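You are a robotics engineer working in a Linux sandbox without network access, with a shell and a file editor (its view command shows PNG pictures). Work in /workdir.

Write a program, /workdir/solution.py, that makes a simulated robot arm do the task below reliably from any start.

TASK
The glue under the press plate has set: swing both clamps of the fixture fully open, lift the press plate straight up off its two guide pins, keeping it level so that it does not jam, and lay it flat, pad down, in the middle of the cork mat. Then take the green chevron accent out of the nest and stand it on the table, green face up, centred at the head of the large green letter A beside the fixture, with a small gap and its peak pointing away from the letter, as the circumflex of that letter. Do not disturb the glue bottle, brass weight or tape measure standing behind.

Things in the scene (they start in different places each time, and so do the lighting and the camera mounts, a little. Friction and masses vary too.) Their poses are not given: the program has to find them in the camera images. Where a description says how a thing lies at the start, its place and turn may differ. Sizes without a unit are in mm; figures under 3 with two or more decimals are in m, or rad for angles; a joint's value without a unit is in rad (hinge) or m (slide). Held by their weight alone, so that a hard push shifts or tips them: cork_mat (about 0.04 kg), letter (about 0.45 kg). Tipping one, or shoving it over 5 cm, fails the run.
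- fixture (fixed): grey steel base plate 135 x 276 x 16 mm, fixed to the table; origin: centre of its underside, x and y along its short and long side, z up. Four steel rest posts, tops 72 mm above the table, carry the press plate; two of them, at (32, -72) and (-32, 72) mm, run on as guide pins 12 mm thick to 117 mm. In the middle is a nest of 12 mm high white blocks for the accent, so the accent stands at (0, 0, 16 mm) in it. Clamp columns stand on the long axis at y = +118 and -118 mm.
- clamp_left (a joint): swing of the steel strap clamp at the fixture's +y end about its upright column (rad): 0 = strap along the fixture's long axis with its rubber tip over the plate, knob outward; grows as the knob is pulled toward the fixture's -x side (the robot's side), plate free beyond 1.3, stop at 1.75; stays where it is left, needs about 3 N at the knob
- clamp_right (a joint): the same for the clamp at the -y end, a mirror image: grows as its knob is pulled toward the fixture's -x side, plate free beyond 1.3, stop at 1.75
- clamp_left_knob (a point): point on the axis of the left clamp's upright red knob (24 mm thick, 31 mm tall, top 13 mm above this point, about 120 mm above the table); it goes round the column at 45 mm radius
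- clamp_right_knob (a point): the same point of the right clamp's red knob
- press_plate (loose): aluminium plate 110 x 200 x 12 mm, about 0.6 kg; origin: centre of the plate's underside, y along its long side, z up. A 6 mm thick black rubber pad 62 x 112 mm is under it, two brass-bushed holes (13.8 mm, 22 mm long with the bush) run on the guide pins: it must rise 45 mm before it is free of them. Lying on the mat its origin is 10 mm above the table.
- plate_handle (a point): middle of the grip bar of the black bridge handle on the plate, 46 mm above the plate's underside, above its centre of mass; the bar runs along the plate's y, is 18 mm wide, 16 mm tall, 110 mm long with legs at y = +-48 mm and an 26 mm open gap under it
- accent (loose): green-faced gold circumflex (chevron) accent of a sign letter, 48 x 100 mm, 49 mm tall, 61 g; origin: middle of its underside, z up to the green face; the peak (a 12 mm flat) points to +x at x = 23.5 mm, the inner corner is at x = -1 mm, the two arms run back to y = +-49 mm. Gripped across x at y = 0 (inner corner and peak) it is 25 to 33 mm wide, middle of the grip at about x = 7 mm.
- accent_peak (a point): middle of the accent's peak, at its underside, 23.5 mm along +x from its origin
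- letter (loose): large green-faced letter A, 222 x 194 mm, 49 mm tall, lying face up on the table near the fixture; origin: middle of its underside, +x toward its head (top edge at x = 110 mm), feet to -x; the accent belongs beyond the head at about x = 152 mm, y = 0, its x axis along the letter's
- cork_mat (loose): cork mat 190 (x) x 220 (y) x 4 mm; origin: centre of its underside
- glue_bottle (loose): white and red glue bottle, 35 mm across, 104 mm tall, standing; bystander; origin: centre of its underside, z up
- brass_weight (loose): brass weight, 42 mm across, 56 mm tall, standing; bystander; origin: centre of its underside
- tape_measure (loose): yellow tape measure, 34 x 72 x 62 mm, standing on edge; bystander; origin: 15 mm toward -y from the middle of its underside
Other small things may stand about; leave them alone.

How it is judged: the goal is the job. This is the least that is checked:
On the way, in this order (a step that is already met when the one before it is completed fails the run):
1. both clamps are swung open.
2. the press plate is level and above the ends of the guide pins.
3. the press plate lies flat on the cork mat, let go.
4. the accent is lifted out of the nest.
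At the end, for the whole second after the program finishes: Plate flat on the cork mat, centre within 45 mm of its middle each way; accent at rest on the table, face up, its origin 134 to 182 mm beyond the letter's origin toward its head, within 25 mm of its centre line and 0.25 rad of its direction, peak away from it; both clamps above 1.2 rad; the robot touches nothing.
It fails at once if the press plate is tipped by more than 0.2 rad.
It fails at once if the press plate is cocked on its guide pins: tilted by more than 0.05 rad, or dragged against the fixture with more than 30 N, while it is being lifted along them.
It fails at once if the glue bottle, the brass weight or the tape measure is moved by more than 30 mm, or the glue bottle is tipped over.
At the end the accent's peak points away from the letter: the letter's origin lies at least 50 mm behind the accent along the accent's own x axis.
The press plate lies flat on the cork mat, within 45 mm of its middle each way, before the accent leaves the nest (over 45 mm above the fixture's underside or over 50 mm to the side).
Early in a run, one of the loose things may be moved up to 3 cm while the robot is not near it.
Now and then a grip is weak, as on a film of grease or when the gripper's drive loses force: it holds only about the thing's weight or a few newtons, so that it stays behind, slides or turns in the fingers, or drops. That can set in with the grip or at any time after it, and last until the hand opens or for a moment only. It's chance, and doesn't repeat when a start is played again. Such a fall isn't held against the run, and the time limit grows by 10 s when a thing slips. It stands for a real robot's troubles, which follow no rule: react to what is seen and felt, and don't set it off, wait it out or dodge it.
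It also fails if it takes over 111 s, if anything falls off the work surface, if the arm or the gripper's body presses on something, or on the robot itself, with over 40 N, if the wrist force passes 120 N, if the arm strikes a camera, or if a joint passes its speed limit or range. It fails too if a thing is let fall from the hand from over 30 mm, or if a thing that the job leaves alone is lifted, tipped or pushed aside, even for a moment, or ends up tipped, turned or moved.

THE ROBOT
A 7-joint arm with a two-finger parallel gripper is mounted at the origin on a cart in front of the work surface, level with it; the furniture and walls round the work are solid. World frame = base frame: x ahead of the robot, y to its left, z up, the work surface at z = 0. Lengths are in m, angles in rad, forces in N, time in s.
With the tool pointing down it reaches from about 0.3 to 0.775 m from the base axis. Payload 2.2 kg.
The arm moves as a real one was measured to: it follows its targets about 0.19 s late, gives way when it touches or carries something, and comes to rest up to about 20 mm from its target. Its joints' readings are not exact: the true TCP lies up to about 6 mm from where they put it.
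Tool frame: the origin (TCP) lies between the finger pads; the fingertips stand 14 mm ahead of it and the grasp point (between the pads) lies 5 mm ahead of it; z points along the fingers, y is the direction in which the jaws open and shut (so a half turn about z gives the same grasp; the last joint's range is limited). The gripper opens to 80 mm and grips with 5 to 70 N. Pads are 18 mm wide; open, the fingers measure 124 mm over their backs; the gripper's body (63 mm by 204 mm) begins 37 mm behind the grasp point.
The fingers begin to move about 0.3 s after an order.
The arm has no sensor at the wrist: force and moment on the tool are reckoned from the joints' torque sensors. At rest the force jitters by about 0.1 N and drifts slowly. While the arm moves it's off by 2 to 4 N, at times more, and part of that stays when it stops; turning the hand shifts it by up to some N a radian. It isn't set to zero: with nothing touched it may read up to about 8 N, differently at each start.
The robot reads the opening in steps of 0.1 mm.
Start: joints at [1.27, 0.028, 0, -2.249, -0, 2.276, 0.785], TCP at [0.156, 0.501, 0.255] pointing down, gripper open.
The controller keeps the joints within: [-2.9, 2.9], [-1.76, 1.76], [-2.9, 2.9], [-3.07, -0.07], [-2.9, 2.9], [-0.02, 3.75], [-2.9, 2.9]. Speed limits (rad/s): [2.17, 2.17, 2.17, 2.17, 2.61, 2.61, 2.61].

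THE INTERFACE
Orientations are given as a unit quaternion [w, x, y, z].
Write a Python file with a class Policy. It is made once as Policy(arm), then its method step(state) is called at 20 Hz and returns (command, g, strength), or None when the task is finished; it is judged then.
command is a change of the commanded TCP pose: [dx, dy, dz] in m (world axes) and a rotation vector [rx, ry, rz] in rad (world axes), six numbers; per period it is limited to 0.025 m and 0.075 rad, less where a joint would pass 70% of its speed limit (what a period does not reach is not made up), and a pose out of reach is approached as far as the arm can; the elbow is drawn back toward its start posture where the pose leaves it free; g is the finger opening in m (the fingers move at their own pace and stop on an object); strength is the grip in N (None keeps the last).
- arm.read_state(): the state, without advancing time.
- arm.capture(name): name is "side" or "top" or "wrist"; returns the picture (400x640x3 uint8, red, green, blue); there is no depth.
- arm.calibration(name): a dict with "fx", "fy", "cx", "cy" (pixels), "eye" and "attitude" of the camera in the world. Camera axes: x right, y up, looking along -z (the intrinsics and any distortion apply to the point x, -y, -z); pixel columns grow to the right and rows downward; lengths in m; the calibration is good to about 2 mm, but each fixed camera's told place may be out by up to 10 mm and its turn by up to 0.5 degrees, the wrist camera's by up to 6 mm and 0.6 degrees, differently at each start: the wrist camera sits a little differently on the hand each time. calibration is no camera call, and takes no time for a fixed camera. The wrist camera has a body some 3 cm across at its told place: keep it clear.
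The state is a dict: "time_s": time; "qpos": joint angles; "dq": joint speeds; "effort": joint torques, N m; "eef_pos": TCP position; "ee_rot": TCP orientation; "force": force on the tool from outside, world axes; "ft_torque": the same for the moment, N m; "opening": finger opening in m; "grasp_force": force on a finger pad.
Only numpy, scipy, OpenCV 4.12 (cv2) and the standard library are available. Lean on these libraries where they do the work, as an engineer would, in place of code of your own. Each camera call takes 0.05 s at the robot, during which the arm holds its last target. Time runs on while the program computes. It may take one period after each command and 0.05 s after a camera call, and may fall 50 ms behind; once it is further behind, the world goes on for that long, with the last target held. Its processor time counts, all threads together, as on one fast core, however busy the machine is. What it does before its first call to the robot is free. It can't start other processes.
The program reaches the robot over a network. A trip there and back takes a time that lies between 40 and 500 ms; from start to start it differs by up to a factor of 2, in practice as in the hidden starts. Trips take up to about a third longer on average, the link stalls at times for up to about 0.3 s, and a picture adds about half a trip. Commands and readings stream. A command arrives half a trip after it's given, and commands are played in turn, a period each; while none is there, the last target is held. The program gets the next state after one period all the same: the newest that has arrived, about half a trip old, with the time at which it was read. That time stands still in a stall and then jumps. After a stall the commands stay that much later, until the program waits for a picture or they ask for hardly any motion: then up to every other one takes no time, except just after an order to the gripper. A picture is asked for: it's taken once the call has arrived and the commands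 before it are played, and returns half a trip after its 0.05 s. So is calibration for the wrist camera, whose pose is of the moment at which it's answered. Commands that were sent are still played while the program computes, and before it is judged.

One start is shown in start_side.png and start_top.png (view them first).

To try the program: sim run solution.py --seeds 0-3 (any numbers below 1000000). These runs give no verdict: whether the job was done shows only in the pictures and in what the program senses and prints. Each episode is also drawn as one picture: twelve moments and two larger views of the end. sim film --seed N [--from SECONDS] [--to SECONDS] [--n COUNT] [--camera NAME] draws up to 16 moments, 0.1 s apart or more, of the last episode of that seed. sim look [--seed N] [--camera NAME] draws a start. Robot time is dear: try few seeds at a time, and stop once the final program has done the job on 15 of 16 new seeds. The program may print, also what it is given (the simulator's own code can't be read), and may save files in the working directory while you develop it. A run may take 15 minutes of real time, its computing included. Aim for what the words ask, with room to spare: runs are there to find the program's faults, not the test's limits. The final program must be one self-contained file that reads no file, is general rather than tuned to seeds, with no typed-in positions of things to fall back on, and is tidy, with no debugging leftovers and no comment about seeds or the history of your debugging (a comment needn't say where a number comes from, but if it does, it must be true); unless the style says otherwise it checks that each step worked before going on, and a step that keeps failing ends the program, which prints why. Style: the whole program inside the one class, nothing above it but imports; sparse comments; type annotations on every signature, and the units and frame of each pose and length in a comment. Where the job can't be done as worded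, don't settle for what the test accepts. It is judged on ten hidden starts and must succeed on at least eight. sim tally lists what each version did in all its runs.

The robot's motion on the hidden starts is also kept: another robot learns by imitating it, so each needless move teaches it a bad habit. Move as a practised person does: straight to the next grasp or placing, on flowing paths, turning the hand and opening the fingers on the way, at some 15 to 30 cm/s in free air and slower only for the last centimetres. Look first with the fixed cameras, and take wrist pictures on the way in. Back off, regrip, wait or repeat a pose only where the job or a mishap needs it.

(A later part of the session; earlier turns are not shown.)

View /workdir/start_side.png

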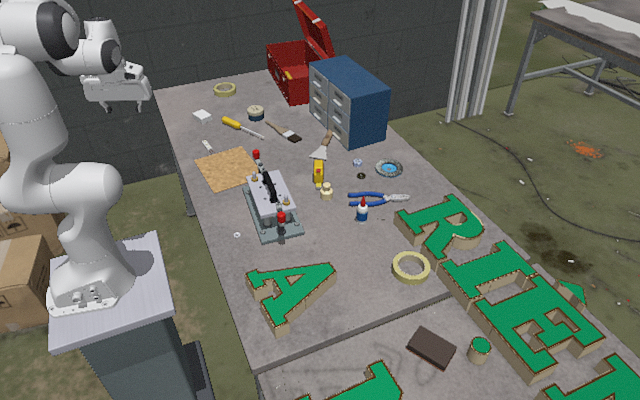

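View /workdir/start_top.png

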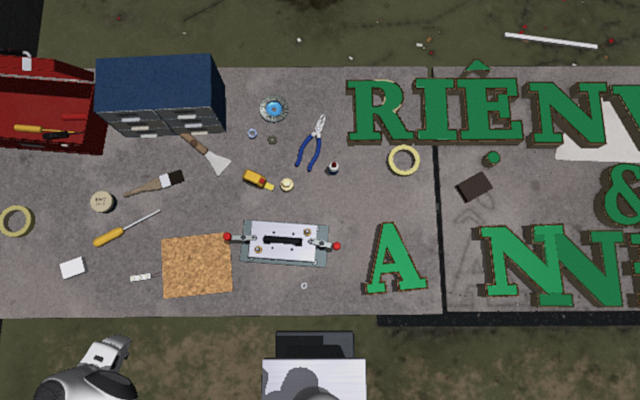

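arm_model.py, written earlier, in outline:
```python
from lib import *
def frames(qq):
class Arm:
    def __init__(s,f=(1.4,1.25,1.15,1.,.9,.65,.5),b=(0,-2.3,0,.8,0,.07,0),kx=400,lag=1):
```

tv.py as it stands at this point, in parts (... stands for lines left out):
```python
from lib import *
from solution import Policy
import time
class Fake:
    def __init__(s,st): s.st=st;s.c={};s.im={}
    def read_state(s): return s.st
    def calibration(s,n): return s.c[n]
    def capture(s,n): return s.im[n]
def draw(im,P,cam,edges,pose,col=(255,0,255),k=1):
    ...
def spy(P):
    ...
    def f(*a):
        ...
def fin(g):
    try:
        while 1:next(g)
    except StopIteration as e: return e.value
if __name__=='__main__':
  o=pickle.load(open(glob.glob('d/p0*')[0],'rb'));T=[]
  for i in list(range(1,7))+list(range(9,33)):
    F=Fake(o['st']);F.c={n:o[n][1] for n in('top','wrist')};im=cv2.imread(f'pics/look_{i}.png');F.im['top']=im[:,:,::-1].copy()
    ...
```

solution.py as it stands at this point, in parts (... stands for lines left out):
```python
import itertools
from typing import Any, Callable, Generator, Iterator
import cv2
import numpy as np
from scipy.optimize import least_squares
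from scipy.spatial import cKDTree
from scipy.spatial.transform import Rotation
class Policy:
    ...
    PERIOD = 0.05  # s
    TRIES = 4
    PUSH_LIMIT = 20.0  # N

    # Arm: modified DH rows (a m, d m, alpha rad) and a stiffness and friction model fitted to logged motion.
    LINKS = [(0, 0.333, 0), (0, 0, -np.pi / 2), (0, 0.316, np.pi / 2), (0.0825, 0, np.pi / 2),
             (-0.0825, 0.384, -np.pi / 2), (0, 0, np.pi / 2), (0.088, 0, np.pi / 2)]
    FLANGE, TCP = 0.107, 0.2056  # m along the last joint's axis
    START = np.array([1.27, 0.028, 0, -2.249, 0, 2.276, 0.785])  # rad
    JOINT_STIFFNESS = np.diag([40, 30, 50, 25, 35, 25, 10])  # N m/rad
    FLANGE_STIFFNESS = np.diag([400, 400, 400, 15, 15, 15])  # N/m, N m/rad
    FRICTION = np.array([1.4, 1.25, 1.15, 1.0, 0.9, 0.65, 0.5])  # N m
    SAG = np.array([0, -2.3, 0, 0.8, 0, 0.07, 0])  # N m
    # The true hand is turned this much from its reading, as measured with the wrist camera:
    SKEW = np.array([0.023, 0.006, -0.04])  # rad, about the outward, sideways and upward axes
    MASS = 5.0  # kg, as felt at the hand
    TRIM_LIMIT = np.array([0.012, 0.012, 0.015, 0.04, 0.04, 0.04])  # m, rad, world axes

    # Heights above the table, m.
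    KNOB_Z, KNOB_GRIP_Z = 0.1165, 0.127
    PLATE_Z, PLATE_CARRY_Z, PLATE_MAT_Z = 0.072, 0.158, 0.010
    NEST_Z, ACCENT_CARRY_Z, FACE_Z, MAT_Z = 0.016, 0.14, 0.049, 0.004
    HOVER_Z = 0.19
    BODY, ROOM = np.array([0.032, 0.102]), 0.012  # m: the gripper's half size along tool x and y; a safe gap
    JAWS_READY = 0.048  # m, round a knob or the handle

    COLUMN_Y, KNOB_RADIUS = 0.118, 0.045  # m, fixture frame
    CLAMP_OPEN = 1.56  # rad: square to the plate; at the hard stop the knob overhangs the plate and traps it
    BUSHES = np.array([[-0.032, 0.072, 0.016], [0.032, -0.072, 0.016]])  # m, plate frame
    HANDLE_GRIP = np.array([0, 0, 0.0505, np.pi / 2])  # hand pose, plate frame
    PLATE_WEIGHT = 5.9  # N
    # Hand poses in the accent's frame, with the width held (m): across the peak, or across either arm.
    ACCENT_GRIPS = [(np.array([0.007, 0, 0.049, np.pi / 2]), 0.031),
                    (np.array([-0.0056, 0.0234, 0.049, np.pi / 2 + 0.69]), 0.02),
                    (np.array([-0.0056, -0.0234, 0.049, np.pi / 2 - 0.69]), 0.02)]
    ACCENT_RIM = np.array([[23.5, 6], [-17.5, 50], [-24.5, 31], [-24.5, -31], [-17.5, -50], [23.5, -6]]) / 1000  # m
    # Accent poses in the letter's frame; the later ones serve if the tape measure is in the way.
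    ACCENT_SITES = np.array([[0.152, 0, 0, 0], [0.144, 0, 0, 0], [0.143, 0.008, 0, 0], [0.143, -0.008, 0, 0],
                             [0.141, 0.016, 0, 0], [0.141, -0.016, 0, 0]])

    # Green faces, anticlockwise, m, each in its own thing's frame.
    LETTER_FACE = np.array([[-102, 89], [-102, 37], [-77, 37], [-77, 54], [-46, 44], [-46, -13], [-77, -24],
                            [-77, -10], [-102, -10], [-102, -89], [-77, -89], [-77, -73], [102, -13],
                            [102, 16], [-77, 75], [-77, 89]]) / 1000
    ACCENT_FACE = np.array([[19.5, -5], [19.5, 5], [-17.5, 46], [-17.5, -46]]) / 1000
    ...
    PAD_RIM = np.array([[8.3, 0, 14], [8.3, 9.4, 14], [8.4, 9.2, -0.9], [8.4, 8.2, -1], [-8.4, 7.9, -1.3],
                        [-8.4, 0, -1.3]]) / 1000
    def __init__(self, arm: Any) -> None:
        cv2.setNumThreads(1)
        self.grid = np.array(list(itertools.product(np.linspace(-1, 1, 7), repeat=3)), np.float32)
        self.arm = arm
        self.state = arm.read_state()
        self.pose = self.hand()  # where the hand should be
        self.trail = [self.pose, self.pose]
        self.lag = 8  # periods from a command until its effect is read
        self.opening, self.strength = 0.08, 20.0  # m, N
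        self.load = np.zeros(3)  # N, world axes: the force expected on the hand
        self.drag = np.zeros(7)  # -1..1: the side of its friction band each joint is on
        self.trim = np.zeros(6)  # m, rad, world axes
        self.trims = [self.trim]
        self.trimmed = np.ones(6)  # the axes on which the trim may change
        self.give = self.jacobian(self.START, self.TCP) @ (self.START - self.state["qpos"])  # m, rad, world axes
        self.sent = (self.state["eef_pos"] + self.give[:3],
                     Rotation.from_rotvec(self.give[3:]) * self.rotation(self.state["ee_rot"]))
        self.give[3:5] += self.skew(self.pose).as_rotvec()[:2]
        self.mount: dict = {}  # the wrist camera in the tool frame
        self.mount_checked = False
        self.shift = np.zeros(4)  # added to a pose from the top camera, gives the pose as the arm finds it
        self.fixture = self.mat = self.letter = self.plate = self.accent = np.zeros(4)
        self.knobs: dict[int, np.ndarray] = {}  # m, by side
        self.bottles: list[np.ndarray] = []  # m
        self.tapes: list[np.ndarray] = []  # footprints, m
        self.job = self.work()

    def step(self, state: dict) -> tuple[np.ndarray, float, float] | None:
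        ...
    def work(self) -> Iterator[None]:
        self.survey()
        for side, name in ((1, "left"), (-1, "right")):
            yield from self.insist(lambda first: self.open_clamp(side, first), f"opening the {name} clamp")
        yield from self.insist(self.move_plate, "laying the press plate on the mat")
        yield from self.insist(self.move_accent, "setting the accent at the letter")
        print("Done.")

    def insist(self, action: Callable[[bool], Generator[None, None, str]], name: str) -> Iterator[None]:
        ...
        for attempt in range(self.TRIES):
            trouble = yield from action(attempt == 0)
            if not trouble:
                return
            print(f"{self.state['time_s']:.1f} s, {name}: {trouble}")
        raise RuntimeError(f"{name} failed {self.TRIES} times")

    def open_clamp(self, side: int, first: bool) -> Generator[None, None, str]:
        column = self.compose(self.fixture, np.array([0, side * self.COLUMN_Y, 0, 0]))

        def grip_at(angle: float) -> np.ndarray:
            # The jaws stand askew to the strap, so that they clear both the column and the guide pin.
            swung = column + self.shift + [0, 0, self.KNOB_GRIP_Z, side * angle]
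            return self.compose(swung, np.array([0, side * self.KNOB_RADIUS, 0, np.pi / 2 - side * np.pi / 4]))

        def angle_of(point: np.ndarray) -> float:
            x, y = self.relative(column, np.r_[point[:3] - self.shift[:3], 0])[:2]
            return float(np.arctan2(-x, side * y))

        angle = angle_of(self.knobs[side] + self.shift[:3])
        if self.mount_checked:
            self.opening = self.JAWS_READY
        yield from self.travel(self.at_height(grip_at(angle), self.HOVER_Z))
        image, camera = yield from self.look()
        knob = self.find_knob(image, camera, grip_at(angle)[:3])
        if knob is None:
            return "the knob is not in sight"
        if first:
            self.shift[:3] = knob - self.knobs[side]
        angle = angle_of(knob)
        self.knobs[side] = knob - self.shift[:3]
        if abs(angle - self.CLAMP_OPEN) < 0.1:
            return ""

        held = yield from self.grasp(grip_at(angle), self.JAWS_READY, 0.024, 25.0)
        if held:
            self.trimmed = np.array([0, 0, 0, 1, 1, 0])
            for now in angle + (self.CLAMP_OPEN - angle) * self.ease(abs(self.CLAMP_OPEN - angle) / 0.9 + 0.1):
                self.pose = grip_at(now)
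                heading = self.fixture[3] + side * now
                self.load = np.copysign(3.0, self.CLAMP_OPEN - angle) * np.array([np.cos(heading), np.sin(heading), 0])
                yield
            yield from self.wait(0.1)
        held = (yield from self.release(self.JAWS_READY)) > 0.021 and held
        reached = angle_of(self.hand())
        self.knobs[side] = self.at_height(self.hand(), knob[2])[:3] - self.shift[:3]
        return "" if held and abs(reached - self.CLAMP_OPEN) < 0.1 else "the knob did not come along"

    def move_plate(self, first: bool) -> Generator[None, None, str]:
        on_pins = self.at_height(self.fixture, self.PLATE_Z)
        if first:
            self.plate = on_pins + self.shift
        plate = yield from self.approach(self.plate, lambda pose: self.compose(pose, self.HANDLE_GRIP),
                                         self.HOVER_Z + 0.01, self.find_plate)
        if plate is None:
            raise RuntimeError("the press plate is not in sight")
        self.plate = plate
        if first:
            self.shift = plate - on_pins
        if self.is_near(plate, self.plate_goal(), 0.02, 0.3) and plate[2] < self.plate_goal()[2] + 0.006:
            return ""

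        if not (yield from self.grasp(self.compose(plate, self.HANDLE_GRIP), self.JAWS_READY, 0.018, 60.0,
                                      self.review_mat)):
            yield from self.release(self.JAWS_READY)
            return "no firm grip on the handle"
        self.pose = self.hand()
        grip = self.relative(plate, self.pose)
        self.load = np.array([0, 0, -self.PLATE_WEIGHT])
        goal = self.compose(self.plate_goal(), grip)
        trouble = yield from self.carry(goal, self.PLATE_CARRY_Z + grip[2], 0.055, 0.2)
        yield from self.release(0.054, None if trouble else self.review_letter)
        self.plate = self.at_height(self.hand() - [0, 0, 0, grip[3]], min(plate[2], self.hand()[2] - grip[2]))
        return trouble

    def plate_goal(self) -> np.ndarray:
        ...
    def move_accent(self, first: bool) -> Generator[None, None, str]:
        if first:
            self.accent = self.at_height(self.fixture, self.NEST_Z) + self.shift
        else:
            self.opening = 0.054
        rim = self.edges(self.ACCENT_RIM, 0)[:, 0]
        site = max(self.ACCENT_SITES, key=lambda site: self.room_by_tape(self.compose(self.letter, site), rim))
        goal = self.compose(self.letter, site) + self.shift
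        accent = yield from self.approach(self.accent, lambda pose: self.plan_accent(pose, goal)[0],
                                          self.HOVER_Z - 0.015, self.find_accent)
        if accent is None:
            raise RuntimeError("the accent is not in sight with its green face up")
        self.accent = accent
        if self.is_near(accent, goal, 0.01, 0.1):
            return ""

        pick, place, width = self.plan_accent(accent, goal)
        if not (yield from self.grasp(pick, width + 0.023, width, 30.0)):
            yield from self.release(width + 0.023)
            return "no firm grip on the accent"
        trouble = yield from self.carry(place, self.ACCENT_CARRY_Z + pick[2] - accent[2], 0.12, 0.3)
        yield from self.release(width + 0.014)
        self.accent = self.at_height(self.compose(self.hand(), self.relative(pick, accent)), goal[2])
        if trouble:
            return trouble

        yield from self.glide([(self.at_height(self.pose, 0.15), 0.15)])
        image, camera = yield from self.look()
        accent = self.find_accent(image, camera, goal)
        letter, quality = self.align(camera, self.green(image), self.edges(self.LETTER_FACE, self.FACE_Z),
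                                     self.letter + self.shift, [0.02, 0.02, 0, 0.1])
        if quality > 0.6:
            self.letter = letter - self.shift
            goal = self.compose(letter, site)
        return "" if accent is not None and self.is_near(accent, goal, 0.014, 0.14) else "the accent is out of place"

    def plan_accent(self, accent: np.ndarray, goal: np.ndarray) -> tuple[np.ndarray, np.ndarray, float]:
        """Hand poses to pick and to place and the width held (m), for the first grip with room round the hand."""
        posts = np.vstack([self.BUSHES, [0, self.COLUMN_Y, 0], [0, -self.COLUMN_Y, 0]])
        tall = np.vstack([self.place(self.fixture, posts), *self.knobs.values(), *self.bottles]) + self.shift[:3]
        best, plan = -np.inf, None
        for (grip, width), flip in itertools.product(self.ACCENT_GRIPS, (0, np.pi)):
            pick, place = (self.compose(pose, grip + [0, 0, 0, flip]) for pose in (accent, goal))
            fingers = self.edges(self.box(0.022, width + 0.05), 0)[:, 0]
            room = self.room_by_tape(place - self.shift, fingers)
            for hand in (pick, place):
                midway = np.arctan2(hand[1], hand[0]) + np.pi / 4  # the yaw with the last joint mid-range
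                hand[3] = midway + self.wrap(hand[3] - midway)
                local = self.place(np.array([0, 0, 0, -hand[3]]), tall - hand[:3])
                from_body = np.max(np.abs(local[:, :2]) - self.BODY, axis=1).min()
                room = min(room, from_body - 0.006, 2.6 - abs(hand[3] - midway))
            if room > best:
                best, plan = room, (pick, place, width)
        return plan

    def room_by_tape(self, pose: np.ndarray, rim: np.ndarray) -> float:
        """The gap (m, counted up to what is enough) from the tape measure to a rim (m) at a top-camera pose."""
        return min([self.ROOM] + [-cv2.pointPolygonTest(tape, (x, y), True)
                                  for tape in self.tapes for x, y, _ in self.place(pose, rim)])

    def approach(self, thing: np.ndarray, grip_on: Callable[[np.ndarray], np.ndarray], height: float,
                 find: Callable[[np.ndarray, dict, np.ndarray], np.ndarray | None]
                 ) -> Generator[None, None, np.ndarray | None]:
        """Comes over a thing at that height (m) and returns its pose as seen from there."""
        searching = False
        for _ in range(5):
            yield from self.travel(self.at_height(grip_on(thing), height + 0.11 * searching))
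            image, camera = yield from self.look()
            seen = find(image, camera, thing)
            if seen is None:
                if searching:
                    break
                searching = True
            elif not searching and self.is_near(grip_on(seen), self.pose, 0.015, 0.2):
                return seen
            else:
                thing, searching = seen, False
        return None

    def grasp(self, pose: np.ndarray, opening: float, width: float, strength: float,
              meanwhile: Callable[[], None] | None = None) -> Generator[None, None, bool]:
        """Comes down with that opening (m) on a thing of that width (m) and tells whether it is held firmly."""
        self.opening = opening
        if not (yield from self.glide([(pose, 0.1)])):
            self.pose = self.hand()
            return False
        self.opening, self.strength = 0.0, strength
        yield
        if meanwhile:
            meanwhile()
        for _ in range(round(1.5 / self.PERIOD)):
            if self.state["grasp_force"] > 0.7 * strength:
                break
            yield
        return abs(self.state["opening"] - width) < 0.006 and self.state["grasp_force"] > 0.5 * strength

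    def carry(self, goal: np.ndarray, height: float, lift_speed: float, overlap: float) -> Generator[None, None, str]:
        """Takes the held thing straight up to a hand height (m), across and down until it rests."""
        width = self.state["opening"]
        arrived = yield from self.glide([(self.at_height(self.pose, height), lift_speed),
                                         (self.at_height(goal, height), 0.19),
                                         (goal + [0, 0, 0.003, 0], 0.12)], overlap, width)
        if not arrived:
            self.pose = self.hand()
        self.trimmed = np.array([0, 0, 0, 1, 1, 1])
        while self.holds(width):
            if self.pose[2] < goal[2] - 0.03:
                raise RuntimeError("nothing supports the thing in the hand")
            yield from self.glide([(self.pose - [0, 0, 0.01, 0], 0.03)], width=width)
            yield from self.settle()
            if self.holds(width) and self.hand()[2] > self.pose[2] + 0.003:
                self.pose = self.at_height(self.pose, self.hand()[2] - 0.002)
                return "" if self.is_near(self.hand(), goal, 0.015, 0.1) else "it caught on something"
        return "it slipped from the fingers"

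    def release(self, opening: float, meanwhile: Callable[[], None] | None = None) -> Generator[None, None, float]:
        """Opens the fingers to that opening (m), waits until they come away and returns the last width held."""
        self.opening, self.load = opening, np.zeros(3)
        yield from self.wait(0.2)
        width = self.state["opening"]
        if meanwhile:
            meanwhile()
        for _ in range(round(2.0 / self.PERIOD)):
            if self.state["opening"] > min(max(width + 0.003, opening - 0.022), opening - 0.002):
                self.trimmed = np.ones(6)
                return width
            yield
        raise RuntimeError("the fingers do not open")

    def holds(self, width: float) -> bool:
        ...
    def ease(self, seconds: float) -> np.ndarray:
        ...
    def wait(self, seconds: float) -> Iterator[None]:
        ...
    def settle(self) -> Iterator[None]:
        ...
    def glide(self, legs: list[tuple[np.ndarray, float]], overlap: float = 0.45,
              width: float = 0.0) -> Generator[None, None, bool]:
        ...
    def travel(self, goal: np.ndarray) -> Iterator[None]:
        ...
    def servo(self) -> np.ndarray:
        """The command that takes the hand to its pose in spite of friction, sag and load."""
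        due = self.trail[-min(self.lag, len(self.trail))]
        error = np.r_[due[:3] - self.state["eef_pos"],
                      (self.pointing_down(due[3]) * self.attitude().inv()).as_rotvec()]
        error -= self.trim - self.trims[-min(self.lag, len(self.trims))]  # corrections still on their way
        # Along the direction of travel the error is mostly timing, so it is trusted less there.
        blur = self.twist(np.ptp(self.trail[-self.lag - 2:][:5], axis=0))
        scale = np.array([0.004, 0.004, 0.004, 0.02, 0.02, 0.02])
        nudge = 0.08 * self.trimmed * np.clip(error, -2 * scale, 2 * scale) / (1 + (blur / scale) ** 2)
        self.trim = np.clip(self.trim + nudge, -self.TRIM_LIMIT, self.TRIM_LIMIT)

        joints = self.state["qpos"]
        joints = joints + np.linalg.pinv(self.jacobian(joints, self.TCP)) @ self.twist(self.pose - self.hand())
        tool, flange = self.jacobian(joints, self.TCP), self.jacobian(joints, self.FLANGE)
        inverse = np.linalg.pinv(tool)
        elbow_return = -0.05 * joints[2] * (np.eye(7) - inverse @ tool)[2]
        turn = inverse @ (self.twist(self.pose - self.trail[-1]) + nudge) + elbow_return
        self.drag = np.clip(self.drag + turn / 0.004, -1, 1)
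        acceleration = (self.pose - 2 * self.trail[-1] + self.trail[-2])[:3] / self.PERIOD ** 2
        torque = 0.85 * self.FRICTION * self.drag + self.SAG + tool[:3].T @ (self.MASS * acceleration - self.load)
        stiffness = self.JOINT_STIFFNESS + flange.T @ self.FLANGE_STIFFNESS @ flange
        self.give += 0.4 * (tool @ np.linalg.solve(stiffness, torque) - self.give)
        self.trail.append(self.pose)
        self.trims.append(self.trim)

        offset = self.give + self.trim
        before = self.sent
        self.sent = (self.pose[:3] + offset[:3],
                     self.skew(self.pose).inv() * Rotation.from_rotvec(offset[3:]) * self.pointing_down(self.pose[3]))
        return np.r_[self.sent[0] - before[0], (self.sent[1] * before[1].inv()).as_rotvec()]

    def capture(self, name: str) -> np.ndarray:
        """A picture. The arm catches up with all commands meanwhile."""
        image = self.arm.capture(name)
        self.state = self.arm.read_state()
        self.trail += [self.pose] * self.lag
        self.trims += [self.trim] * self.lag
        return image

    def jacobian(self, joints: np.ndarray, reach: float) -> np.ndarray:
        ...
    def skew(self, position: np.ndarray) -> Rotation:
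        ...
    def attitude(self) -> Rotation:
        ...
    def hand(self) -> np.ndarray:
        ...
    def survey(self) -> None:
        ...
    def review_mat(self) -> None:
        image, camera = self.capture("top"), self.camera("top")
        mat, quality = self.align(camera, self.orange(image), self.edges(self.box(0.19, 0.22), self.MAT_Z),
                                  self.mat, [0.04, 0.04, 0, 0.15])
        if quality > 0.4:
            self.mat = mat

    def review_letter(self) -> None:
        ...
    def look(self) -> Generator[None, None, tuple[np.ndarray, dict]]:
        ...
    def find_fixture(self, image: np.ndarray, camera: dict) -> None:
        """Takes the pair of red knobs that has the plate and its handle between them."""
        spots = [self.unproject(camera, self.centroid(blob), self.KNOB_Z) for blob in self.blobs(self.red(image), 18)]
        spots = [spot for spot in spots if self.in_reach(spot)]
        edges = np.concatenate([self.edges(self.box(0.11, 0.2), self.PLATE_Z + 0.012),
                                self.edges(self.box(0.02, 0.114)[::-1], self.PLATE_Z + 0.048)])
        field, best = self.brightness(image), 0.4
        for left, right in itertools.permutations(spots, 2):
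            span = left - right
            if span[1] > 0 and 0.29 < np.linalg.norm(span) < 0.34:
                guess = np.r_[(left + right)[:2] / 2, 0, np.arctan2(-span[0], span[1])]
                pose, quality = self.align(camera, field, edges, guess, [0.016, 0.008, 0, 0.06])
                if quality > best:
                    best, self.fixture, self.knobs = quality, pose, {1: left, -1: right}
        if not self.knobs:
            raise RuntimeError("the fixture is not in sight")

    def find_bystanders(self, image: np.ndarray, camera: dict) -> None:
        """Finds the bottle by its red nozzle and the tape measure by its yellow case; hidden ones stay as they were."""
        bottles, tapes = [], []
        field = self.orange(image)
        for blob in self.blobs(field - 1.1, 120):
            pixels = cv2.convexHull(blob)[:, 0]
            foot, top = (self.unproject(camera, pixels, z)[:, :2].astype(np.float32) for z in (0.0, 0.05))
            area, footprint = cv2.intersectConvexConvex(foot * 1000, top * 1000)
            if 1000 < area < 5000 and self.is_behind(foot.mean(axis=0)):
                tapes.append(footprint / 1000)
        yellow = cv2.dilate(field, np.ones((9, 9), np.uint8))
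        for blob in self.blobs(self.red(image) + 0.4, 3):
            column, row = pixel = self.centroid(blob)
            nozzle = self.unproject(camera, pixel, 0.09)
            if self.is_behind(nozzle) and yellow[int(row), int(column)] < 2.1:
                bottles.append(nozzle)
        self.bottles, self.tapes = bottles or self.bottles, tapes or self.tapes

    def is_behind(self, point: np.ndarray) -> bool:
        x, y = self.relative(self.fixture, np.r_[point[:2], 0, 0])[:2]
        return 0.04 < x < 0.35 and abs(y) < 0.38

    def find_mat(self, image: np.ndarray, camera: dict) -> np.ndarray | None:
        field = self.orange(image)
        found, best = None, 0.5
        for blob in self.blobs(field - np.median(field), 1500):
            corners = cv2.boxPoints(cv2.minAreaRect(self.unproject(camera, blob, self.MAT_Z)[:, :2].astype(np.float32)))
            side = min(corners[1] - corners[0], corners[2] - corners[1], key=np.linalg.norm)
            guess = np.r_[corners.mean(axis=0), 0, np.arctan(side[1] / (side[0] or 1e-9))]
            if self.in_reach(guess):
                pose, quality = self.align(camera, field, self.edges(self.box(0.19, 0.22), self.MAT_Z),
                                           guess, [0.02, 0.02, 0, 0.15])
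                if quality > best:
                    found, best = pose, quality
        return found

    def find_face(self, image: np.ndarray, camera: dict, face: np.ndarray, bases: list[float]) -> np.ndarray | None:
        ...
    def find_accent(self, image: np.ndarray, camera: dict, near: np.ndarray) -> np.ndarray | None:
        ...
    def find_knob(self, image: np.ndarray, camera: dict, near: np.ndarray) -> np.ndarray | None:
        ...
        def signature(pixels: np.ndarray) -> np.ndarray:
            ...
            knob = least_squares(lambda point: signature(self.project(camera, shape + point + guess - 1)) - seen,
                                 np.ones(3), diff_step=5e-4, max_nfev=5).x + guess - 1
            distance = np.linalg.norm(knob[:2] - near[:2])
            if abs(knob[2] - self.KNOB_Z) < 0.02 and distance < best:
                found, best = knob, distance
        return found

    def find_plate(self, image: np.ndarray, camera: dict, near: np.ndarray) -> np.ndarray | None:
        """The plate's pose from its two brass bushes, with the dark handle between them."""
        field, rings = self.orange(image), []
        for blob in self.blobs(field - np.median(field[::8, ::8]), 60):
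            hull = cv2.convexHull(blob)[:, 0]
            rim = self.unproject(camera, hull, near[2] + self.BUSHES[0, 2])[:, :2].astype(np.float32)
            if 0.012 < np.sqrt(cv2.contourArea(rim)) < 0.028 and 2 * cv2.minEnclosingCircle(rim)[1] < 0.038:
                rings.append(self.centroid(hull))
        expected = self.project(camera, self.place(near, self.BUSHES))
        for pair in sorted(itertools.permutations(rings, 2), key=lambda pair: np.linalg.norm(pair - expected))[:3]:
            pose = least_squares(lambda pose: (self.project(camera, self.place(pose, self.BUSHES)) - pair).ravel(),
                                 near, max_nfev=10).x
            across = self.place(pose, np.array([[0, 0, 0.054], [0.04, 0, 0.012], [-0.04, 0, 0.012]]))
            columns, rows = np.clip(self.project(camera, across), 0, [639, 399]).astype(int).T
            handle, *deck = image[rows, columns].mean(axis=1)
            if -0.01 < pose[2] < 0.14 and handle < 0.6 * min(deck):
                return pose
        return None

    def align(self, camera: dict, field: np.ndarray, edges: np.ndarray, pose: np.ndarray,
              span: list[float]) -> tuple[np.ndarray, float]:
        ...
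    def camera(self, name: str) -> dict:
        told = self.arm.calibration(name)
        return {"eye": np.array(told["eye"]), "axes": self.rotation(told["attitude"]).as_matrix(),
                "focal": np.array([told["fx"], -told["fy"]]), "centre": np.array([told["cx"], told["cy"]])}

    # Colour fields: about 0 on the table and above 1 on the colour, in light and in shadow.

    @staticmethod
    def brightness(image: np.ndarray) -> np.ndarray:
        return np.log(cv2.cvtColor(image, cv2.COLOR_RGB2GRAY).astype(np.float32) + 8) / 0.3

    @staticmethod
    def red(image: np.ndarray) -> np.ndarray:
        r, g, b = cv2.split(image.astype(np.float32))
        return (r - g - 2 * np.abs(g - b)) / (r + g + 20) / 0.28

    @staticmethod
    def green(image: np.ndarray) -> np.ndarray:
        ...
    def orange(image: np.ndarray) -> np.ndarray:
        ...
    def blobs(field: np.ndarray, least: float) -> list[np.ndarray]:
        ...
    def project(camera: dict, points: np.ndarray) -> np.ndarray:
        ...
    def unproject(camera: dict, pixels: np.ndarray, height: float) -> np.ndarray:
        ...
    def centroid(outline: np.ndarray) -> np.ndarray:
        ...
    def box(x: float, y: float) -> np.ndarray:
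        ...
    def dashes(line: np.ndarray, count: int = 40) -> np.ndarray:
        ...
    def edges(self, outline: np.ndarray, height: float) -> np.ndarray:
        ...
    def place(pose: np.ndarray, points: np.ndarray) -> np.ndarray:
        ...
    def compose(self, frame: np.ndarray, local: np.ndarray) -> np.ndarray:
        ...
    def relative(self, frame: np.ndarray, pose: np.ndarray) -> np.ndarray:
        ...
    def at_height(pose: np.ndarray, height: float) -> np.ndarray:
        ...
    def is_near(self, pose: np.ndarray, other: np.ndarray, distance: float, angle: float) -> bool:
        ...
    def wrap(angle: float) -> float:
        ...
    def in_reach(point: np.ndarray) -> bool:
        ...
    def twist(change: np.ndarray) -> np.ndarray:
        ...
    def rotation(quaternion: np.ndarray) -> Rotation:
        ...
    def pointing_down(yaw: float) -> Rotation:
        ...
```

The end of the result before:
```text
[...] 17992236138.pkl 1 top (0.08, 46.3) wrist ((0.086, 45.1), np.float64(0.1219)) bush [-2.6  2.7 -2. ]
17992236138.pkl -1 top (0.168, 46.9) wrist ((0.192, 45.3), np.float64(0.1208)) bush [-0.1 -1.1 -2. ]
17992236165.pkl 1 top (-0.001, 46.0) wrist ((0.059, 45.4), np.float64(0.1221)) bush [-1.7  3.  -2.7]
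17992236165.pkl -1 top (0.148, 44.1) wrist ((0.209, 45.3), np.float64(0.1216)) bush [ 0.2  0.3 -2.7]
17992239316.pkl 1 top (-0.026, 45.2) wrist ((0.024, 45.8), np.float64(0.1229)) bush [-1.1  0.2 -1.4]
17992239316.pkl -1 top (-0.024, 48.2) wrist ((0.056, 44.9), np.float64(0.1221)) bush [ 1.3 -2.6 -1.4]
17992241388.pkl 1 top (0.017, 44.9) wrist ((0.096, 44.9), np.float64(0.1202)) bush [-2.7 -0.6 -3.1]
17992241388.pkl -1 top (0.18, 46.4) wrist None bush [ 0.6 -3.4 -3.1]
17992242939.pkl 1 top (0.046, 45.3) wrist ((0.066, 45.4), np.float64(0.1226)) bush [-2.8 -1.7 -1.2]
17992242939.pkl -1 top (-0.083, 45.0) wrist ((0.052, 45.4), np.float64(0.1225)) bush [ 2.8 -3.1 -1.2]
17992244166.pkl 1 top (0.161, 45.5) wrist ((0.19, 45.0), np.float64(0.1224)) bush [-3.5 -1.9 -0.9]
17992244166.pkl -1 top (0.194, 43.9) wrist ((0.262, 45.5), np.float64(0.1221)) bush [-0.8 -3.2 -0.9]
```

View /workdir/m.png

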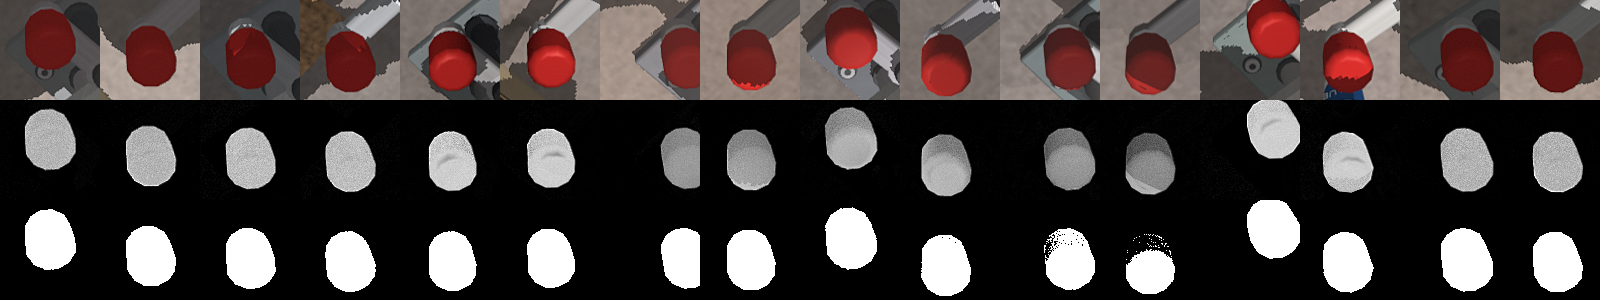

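```bash
cd /workdir; cat > t.py <<'E'
from arm_model import *
D=pickle.load(open('d/r_17992244166.pkl','rb'));L=D['log'];A=Arm();n=len(L)
for i,l in enumerate(L):
    s=A.step(l[2][0])
    if i>n-110 and i%4==0 and i+7<n:
        m=L[i+7][0];J=fk(m['qpos'],.107)[2];K=np.diag([40,30,50,25,35,25,10.])+J.T@np.diag([400]*3+[15]*3)@J
        print(round(m['time_s'],2),'ref',l[1][:3],'cmd',A.p,'model',s['eef_pos'],'meas',m['eef_pos'],A.qc[[1,3,5]],m['qpos'][[1,3,5]],(K@(A.qc-m['qpos']))[[1,3,5]].round(1),m['force'][2].round())
E
python3 t.py
```

```text
28.19 ref [0.6338 0.0833 0.189 ] cmd [0.6305 0.0762 0.1936] model [0.6279 0.0941 0.1854] meas [0.6298 0.093  0.1845] [ 0.4184 -1.865   2.2775] [ 0.4313 -1.8751  2.3133] [-2.4  1.5 -0.8] -0.0
28.4 ref [0.6459 0.0451 0.189 ] cmd [0.6458 0.0385 0.1935] model [0.6352 0.0605 0.1887] meas [0.6376 0.0562 0.1877] [ 0.4502 -1.8153  2.2619] [ 0.4353 -1.8593  2.302 ] [-1.   2.8 -0.6] -1.0
28.59 ref [ 0.661  -0.0028  0.189 ] cmd [ 0.6608 -0.0077  0.1937] model [0.6472 0.0161 0.1907] meas [0.6496 0.0122 0.1896] [ 0.4896 -1.7509  2.2363] [ 0.4588 -1.8162  2.2827] [-0.2  3.5 -0.7] -2.0
28.8 ref [ 0.6778 -0.0558  0.189 ] cmd [ 0.6771 -0.0592  0.194 ] model [ 0.6617 -0.0341  0.1913] meas [ 0.6647 -0.0414  0.1901] [ 0.5451 -1.6589  2.1984] [ 0.5049 -1.7396  2.2502] [ 0.1  4.2 -0.7] -1.0
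28.99 ref [ 0.6947 -0.1094  0.189 ] cmd [ 0.6936 -0.1114  0.1935] model [ 0.6771 -0.086   0.1914] meas [ 0.6791 -0.0916  0.1901] [ 0.6178 -1.5388  2.1492] [ 0.5631 -1.6431  2.2091] [ 0.5  5.  -0.7] -2.0
29.19 ref [ 0.7103 -0.159   0.189 ] cmd [ 0.7091 -0.1586  0.193 ] model [ 0.6922 -0.1359  0.1911] meas [ 0.6939 -0.1409  0.1897] [ 0.7019 -1.3967  2.0898] [ 0.6373 -1.5188  2.1555] [ 0.7  5.5 -0.8] -1.0
29.4 ref [ 0.7233 -0.2001  0.189 ] cmd [ 0.7223 -0.1966  0.1925] model [ 0.7064 -0.179   0.1905] meas [ 0.708  -0.1846  0.1888] [ 0.7886 -1.2475  2.0263] [ 0.723  -1.3737  2.0919] [ 0.6  5.4 -0.8] 1.0
29.6 ref [ 0.7321 -0.2281  0.1861] cmd [ 0.7305 -0.2232  0.1862] model [ 0.7181 -0.2117  0.1885] meas [ 0.7189 -0.2154  0.1858] [ 0.8668 -1.1262  1.9801] [ 0.8027 -1.2422  2.0368] [ 1.6  4.1 -0.9] 0.0
29.8 ref [ 0.7354 -0.2384  0.1661] cmd [ 0.7356 -0.234   0.1644] model [ 0.7257 -0.2299  0.1744] meas [ 0.7257 -0.2311  0.1689] [ 0.9177 -1.096   2.0156] [ 0.8726 -1.1631  2.0264] [2.3 1.8 0.1] 0.0
30.0 ref [ 0.7354 -0.2384  0.1344] cmd [ 0.7332 -0.2384  0.1341] model [ 0.729  -0.2333  0.1467] meas [ 0.7277 -0.234   0.1397] [ 0.9417 -1.1362  2.0932] [ 0.9227 -1.1511  2.065 ] [1.8 0.  1. ] -1.0
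30.2 ref [ 0.7354 -0.2384  0.0995] cmd [ 0.738  -0.2404  0.102 ] model [ 0.7312 -0.2344  0.1149] meas [ 0.729  -0.2349  0.1074] [ 1.0077 -1.1041  2.1369] [ 0.9731 -1.1476  2.1182] [1.9 1.2 1. ] 1.0
30.39 ref [ 0.7354 -0.2384  0.0699] cmd [ 0.7418 -0.242   0.0747] model [ 0.7329 -0.2357  0.084 ] meas [ 0.732  -0.2362  0.079 ] [ 1.0707 -1.0628  2.1652] [ 1.0319 -1.1176  2.1531] [1.6 1.8 0.9] 1.0
30.6 ref [ 0.7354 -0.2384  0.0542] cmd [ 0.7437 -0.2428  0.0612] model [ 0.7355 -0.2373  0.0613] meas [ 0.7375 -0.2387  0.056 ] [ 1.1049 -1.0366  2.1764] [ 1.0934 -1.0693  2.1801] [-1.9  2.5  0.6] 3.0
30.8 ref [ 0.7354 -0.2384  0.0495] cmd [ 0.7426 -0.2423  0.0516] model [ 0.7371 -0.2384  0.0523] meas [ 0.7419 -0.24    0.0509] [ 1.1217 -1.0302  2.1827] [ 1.1273 -1.0192  2.1642] [-0.5 -0.   0.7] 20.0
30.99 ref [ 0.7354 -0.2384  0.0434] cmd [ 0.743  -0.2424  0.0481] model [ 0.7366 -0.2385  0.0457] meas [ 0.7442 -0.2404  0.0509] [ 1.1343 -1.015   2.1768] [ 1.1439 -0.9871  2.1447] [ 0.6 -1.3  0.8] 22.0
31.2 ref [ 0.7354 -0.2384  0.0434] cmd [ 0.7409 -0.2417  0.0473] model [ 0.7377 -0.239   0.0437] meas [ 0.7449 -0.2405  0.051 ] [ 1.1387 -1.0046  2.1541] [ 1.1556 -0.963   2.1249] [ 0.9 -2.1  0.5] 24.0
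31.39 ref [ 0.7354 -0.2384  0.0434] cmd [ 0.7399 -0.2414  0.0473] model [ 0.738  -0.2391  0.0429] meas [ 0.7445 -0.2405  0.051 ] [ 1.1403 -0.9998  2.1433] [ 1.1614 -0.9499  2.1099] [ 0.8 -2.3  0.6] 24.0
31.59 ref [ 0.7354 -0.2384  0.0434] cmd [ 0.7396 -0.2413  0.0473] model [ 0.7378 -0.239   0.043 ] meas [ 0.7443 -0.2404  0.0511] [ 1.1384 -1.0032  2.1449] [ 1.1632 -0.9456  2.1043] [ 0.7 -2.5  0.8] 24.0
31.8 ref [ 0.7354 -0.2384  0.0434] cmd [ 0.7385 -0.241   0.0476] model [ 0.7378 -0.2391  0.043 ] meas [ 0.7441 -0.24    0.0511] [ 1.1251 -1.0291  2.1644] [ 1.158  -0.9561  2.113 ] [ 0.4 -2.9  1.1] 24.0
32.0 ref [ 0.7354 -0.2384  0.0434] cmd [ 0.7368 -0.2405  0.048 ] model [ 0.7377 -0.2394  0.043 ] meas [ 0.7438 -0.2395  0.0512] [ 1.1077 -1.0628  2.1895] [ 1.1458 -0.9804  2.134 ] [ 0.3 -3.2  1.1] 12.0
32.19 ref [ 0.7354 -0.2384  0.0491] cmd [ 0.7334 -0.2394  0.0554] model [ 0.7387 -0.2399  0.0464] meas [ 0.7424 -0.2392  0.051 ] [ 1.0823 -1.0878  2.18  ] [ 1.1327 -1.0068  2.1525] [-2.2 -2.1  0.5] 16.0
32.39 ref [ 0.7354 -0.2384  0.0491] cmd [ 0.7338 -0.2395  0.0568] model [ 0.7388 -0.2402  0.0476] meas [ 0.7387 -0.2391  0.0416] [ 1.0835 -1.081   2.1718] [ 1.1366 -1.0243  2.1704] [-6.   0.9  0.4] 3.0
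32.59 ref [ 0.7354 -0.2384  0.0501] cmd [ 0.7335 -0.2395  0.0599] model [ 0.7388 -0.2404  0.0479] meas [ 0.7377 -0.2391  0.0388] [ 1.0823 -1.0732  2.1558] [ 1.1416 -1.0212  2.1676] [-8.   2.1  0.2] 3.0
32.8 ref [ 0.7354 -0.2384  0.0701] cmd [ 0.7315 -0.239   0.0855] model [ 0.7408 -0.2413  0.0583] meas [ 0.7389 -0.2397  0.0561] [ 1.0254 -1.1088  2.1335] [ 1.1101 -1.0338  2.1514] [-11.2   2.9   0.3] 2.0
33.0 ref [ 0.7354 -0.2384  0.104 ] cmd [ 0.7297 -0.2384  0.1183] model [ 0.7414 -0.2418  0.0889] meas [ 0.7397 -0.2401  0.0904] [ 0.964  -1.1328  2.0943] [ 1.0485 -1.0563  2.1148] [-10.6   2.4  -0. ] 5.0
33.19 ref [ 0.7354 -0.2384  0.1359] cmd [ 0.7276 -0.2377  0.146 ] model [ 0.7393 -0.2411  0.1251] meas [ 0.7378 -0.2395  0.1243] [ 0.9166 -1.144   2.0547] [ 0.9857 -1.0801  2.073 ] [-8.3  1.6 -0.2] 5.0
```

```bash
cd /workdir; python3 - <<'E'
exec(open('ed.py').read())
rep("(r + g + 20) / 0.28","(r + g + 20) / 0.15")
rep("KNOB_Z, KNOB_GRIP_Z = 0.1165, 0.127","KNOB_Z, KNOB_GRIP_Z = 0.12, 0.13")
rep("CLAMP_OPEN = 1.56","CLAMP_OPEN = 1.55")
rep("self.centroid(blob), self.KNOB_Z) for blob in self.blobs(self.red(image), 18)]","self.centroid(blob), self.KNOB_Z + 0.006)\n                 for blob in self.blobs(self.red(image), 18)]")
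rep('''        if first:
            self.shift[:3] = knob - self.knobs[side]
''','''        bush = self.place(self.at_height(self.fixture, self.PLATE_Z), self.BUSHES[0] * [side, side, 1])
        height = bush[2] + knob[2] - self.KNOB_Z
        shifts = [self.unproject(camera, ring, height) - bush for ring in self.find_rings(image, camera, height)]
        shifts = [shift for shift in shifts if np.linalg.norm(shift) < 0.04
                  and abs(np.linalg.norm((knob - shift - column[:3])[:2]) - self.KNOB_RADIUS) < 0.003]
        if shifts or first:
            self.shift[:3] = shifts[0] if shifts else knob - np.r_[self.knobs[side][:2], self.KNOB_Z]
''')
between("    def find_plate","        expected = self.project",'''    def find_rings(self, image: np.ndarray, camera: dict, height: float) -> list[np.ndarray]:
        """Centres (pixels) of brass patches that would be a bush's size at about that height (m)."""
        field, rings = self.orange(image), []
        for blob in self.blobs(field - np.median(field[::8, ::8]), 60):
            hull = cv2.convexHull(blob)[:, 0]
            rim = self.unproject(camera, hull, height)[:, :2].astype(np.float32)
            if 0.012 < np.sqrt(cv2.contourArea(rim)) < 0.028 and 2 * cv2.minEnclosingCircle(rim)[1] < 0.038:
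                rings.append(self.centroid(hull))
        return rings

    def find_plate(self, image: np.ndarray, camera: dict, near: np.ndarray) -> np.ndarray | None:
        """The plate's pose from its two brass bushes, with the dark handle between them."""
        rings = self.find_rings(image, camera, near[2] + self.BUSHES[0, 2])
''')
rep("        acceleration = (self.pose - 2 * self.trail[-1] + self.trail[-2])[:3] / self.PERIOD ** 2\n","        acceleration = np.clip((self.pose - 2 * self.trail[-1] + self.trail[-2])[:3] / self.PERIOD ** 2, -1.2, 1.2)\n")
between("        before = self.sent","    def capture",'''        attitude = self.skew(self.pose).inv() * Rotation.from_rotvec(offset[3:]) * self.pointing_down(self.pose[3])
        command = np.r_[self.pose[:3] + offset[:3] - self.sent[0], (attitude * self.sent[1].inv()).as_rotvec()]
        # The controller drops whatever passes its limits, so the excess is kept here for the next period.
        command /= max(1, np.linalg.norm(command[:3]) / 0.02, np.linalg.norm(command[3:]) / 0.074,
                       np.max(np.abs(inverse @ command) / (0.62 * self.PERIOD * self.JOINT_SPEED)))
        self.sent = (self.sent[0] + command[:3], Rotation.from_rotvec(command[3:]) * self.sent[1])
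        return command

''')
rep("    JOINT_STIFFNESS =","    JOINT_SPEED = np.array([2.17, 2.17, 2.17, 2.17, 2.61, 2.61, 2.61])  # rad/s\n    REACH = 0.775  # m from the base axis\n    JOINT_STIFFNESS =")
rep("        self.opening, self.strength = 0.0, strength\n","        self.opening, self.strength = 0.0, 25.0  # a gentle closing; the full strength (N) follows\n")
rep('''> 0.7 * strength:
                break
            yield
        return abs(self.state["opening"] - width) < 0.006 and self.state["grasp_force"] > 0.5 * strength
''','''> 0.7 * self.strength:
                self.strength = strength
                return abs(self.state["opening"] - width) < 0.006
            yield
        return False
''')
rep('''        width = self.state["opening"]
        arrived =''','''        start, width = self.pose, self.state["opening"]
        arrived =''')
rep('''        if not arrived:
            self.pose = self.hand()
''','''        if not arrived:
            self.pose = self.hand()
            if self.holds(width) and self.is_near(self.pose, start, 0.015, 0.1):
                yield from self.glide([(start, 0.04)], width=width)
''')
rep('''        if first:
            self.plate = on_pins + self.shift
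''','''        if first:
            self.plate = on_pins + self.shift
        elif self.caught:
            yield from self.open_clamps(False)
''')
rep('''        for side, name in ((1, "left"), (-1, "right")):
            yield from self.insist(lambda first: self.open_clamp(side, first), f"opening the {name} clamp")
''','''        yield from self.open_clamps(True)
''')
rep("    def open_clamp(",'''    def open_clamps(self, untouched: bool) -> Iterator[None]:
        for side, name in ((1, "left"), (-1, "right")):
            yield from self.insist(lambda first: self.open_clamp(side, first and untouched), f"opening the {name} clamp")

    def open_clamp(''')
rep("        yield from self.release(0.054,","        self.caught = trouble == self.CAUGHT and self.is_near(self.hand(), plate + self.HANDLE_GRIP, 0.015, 0.1)\n        yield from self.release(0.054,")
rep('else "it caught on something"','else self.CAUGHT')
rep("    TRIES = 4\n",'    TRIES = 4\n    CAUGHT = "it caught on something"\n')
rep("        self.mount_checked = False\n","        self.mount_checked = False\n        self.caught = False  # whether the plate stuck in the fixture\n")
rep("if quality > 0.4:\n            self.mat","if quality > 0.3:\n            self.mat")
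# clutter
rep("        self.tapes: list[np.ndarray] = []  # footprints, m\n","        self.clutter = np.zeros((0, 3))  # m, points of things near the letter's head\n")
rep("serve if the tape measure is in the way","serve if something is in the way or the reach is short")
rep("site = max(self.ACCENT_SITES, key=lambda site: self.room_by_tape(self.compose(self.letter, site), rim))","site = max(self.ACCENT_SITES, key=lambda site: self.gaps(self.compose(self.letter, site), rim).mean())")
rep("room = self.room_by_tape(place - self.shift, fingers)","room = min(self.gaps(place - self.shift, fingers).min(), self.REACH - np.hypot(*place[:2]))")
between("    def room_by_tape","    def approach",'''    def gaps(self, pose: np.ndarray, rim: np.ndarray) -> np.ndarray:
        """Gaps (m, counted up to what is enough) from the clutter to a rim (m) at a top-camera pose."""
        return np.minimum(cKDTree(self.clutter[:, :2]).query(self.place(pose, rim)[:, :2])[0], self.ROOM)

''')
rep("serve if something is in the way or the reach is short","serve if something is in the way")
between("    def find_bystanders","    def find_mat",'''    def find_bystanders(self, image: np.ndarray, camera: dict) -> None:
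        """Finds what lies beyond the letter's head, and the bottle by its red nozzle."""
        orange = self.orange(image)
        patch = np.mgrid[0.126:0.23:0.002, -0.09:0.09:0.002, 0:1].reshape(3, -1).T
        points = self.place(self.at_height(self.letter, 0), patch)
        columns, rows = self.pixels_of(camera, points)
        light = self.brightness(image)[rows, columns]
        self.clutter = points[(orange[rows, columns] > np.median(orange[rows, columns]) + 0.7)
                              | (light > np.percentile(light, 70) + 1)]

        yellow = cv2.dilate(orange, np.ones((9, 9), np.uint8))  # the tape measure has a red button
        bottles = []
        for blob in self.blobs(self.red(image), 3):
            column, row = pixel = self.centroid(blob)
            nozzle = self.unproject(camera, pixel, 0.09)
            x, y = self.relative(self.fixture, np.r_[nozzle, 0])[:2]
            if 0.05 < x < 0.35 and abs(y) < 0.3 and yellow[int(row), int(column)] < 2.1:
                bottles.append(nozzle)
        self.bottles = bottles or self.bottles

''')
rep("            columns, rows = np.clip(self.project(camera, across), 0, [639, 399]).astype(int).T\n","            columns, rows = self.pixels_of(camera, across)\n")
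rep("    @staticmethod\n    def unproject",'''    def pixels_of(self, camera: dict, points: np.ndarray) -> np.ndarray:
        """Columns and rows, kept within the picture, of points (m)."""
        return np.clip(np.rint(self.project(camera, points)), 0, [639, 399]).astype(int).T

    @staticmethod
    def unproject''')
save()
E
cat > t.py <<'E'
from tv import *
o=pickle.load(open(glob.glob('d/p0*')[0],'rb'));out=[];rs=[]
S=[(s,cv2.imread(f'pics/look_{i}.png')[:,:,::-1].copy(),o['top'][1]) for s,i in enumerate(list(range(1,7))+list(range(9,63)))]
for f in sorted(glob.glob('d/r_*'))[-4:]:
    p=[p for p in pickle.load(open(f,'rb'))['pics'] if p[0]=='top'][0];S.append((f[-8:-4],p[1],p[3]))
for s,im,c in S:
    F=Fake(o['st']);F.c={'top':c,'wrist':o['wrist'][1]};F.im['top']=im
    P=Policy(F);P.survey();cam=P.camera('top');rim=P.edges(P.ACCENT_RIM,0)[:,0]
    P.knobs={k:P.place(P.fixture,np.array([-.045,k*.118,.1])) for k in (1,-1)};t=time.process_time()
    site=max(P.ACCENT_SITES,key=lambda site:P.gaps(P.compose(P.letter,site),rim).mean());g=P.compose(P.letter,site);pick,place,w=P.plan_accent(P.fixture,g);t=time.process_time()-t;rs.append(np.hypot(*place[:2]))
    if site[0]<.15 or w<.03 or len(P.bottles)!=1 or abs(pick[3]-1.57)>.5: print(s,len(P.bottles),site,P.relative(P.fixture,pick),P.gaps(g,rim).min(),round(t,3),rs[-1])
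    G=np.mgrid[.09:-.05:-.001,.1:-.1:-.001];pts=np.stack([G[0],G[1],0*G[0]],-1)
    r=cv2.remap(im,P.project(cam,P.place(g,pts)).astype(np.float32),None,cv2.INTER_CUBIC)[:,:,::-1].copy()
    cv2.polylines(r,[np.int32([[100-y*1000,90-x*1000] for x,y in P.ACCENT_RIM])],True,(255,0,255))
    for p in P.clutter: x,y=P.relative(g,np.r_[p,0])[:2];cv2.circle(r,(int(100-y*1000),int(90-x*1000)),0,(255,0,0))
    cv2.putText(r,str(s),(3,135),0,.5,(255,255,255));out.append(r)
cv2.imwrite('m.png',np.vstack([np.hstack(out[i:i+8]) for i in range(0,64,8)]));print(np.sort(rs)[-12:])
E
python3 t.py
```

View /workdir/m.png

```text
8 1 [0.152 0.    0.    0.   ] [-0.0056  0.0234  0.049   2.2608] 0.012 0.007 0.7383570718781417
15 1 [0.152 0.    0.    0.   ] [-0.0056  0.0234  0.049   2.2608] 0.012 0.006 0.7518423587850884
18 1 [0.152 0.    0.    0.   ] [-0.0056  0.0234  0.049   2.2608] 0.012 0.006 0.7343303962649511
19 1 [0.152 0.    0.    0.   ] [-0.0056  0.0234  0.049   2.2608] 0.012 0.005 0.7641331980431575
20 1 [0.141 0.016 0.    0.   ] [-0.0056  0.0234  0.049   2.2608] 0.0033079863206678544 0.008 0.7649097239615815
25 1 [0.152 0.    0.    0.   ] [-0.0056 -0.0234  0.049   0.8808] 0.012 0.005 0.8169031323645398
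38 1 [0.152 0.    0.    0.   ] [-0.0056 -0.0234  0.049   0.8808] 0.012 0.005 0.7784849975226742
39 1 [0.152 0.    0.    0.   ] [-0.0056 -0.0234  0.049   0.8808] 0.012 0.006 0.787196163628146
41 1 [0.152 0.    0.    0.   ] [-0.0056  0.0234  0.049   2.2608] 0.012 0.008 0.7731106208339388
48 1 [0.152 0.    0.    0.   ] [-0.0056  0.0234  0.049   2.2608] 0.012 0.005 0.7251158859524873
9316 1 [0.141 0.016 0.    0.   ] [-0.0056  0.0234  0.049   2.2608] 0.004489858125339466 0.008 0.736549312886906
1388 1 [0.152 0.    0.    0.   ] [-0.0056  0.0234  0.049   2.2608] 0.012 0.006 0.72415174533565
4166 1 [0.152 0.    0.    0.   ] [-0.0056  0.0234  0.049   2.2608] 0.012 0.005 0.7315713245793358
[0.7569 0.7641 0.7649 0.7681 0.7731 0.7743 0.7785 0.7872 0.7872 0.7898 0.799  0.8169]
```

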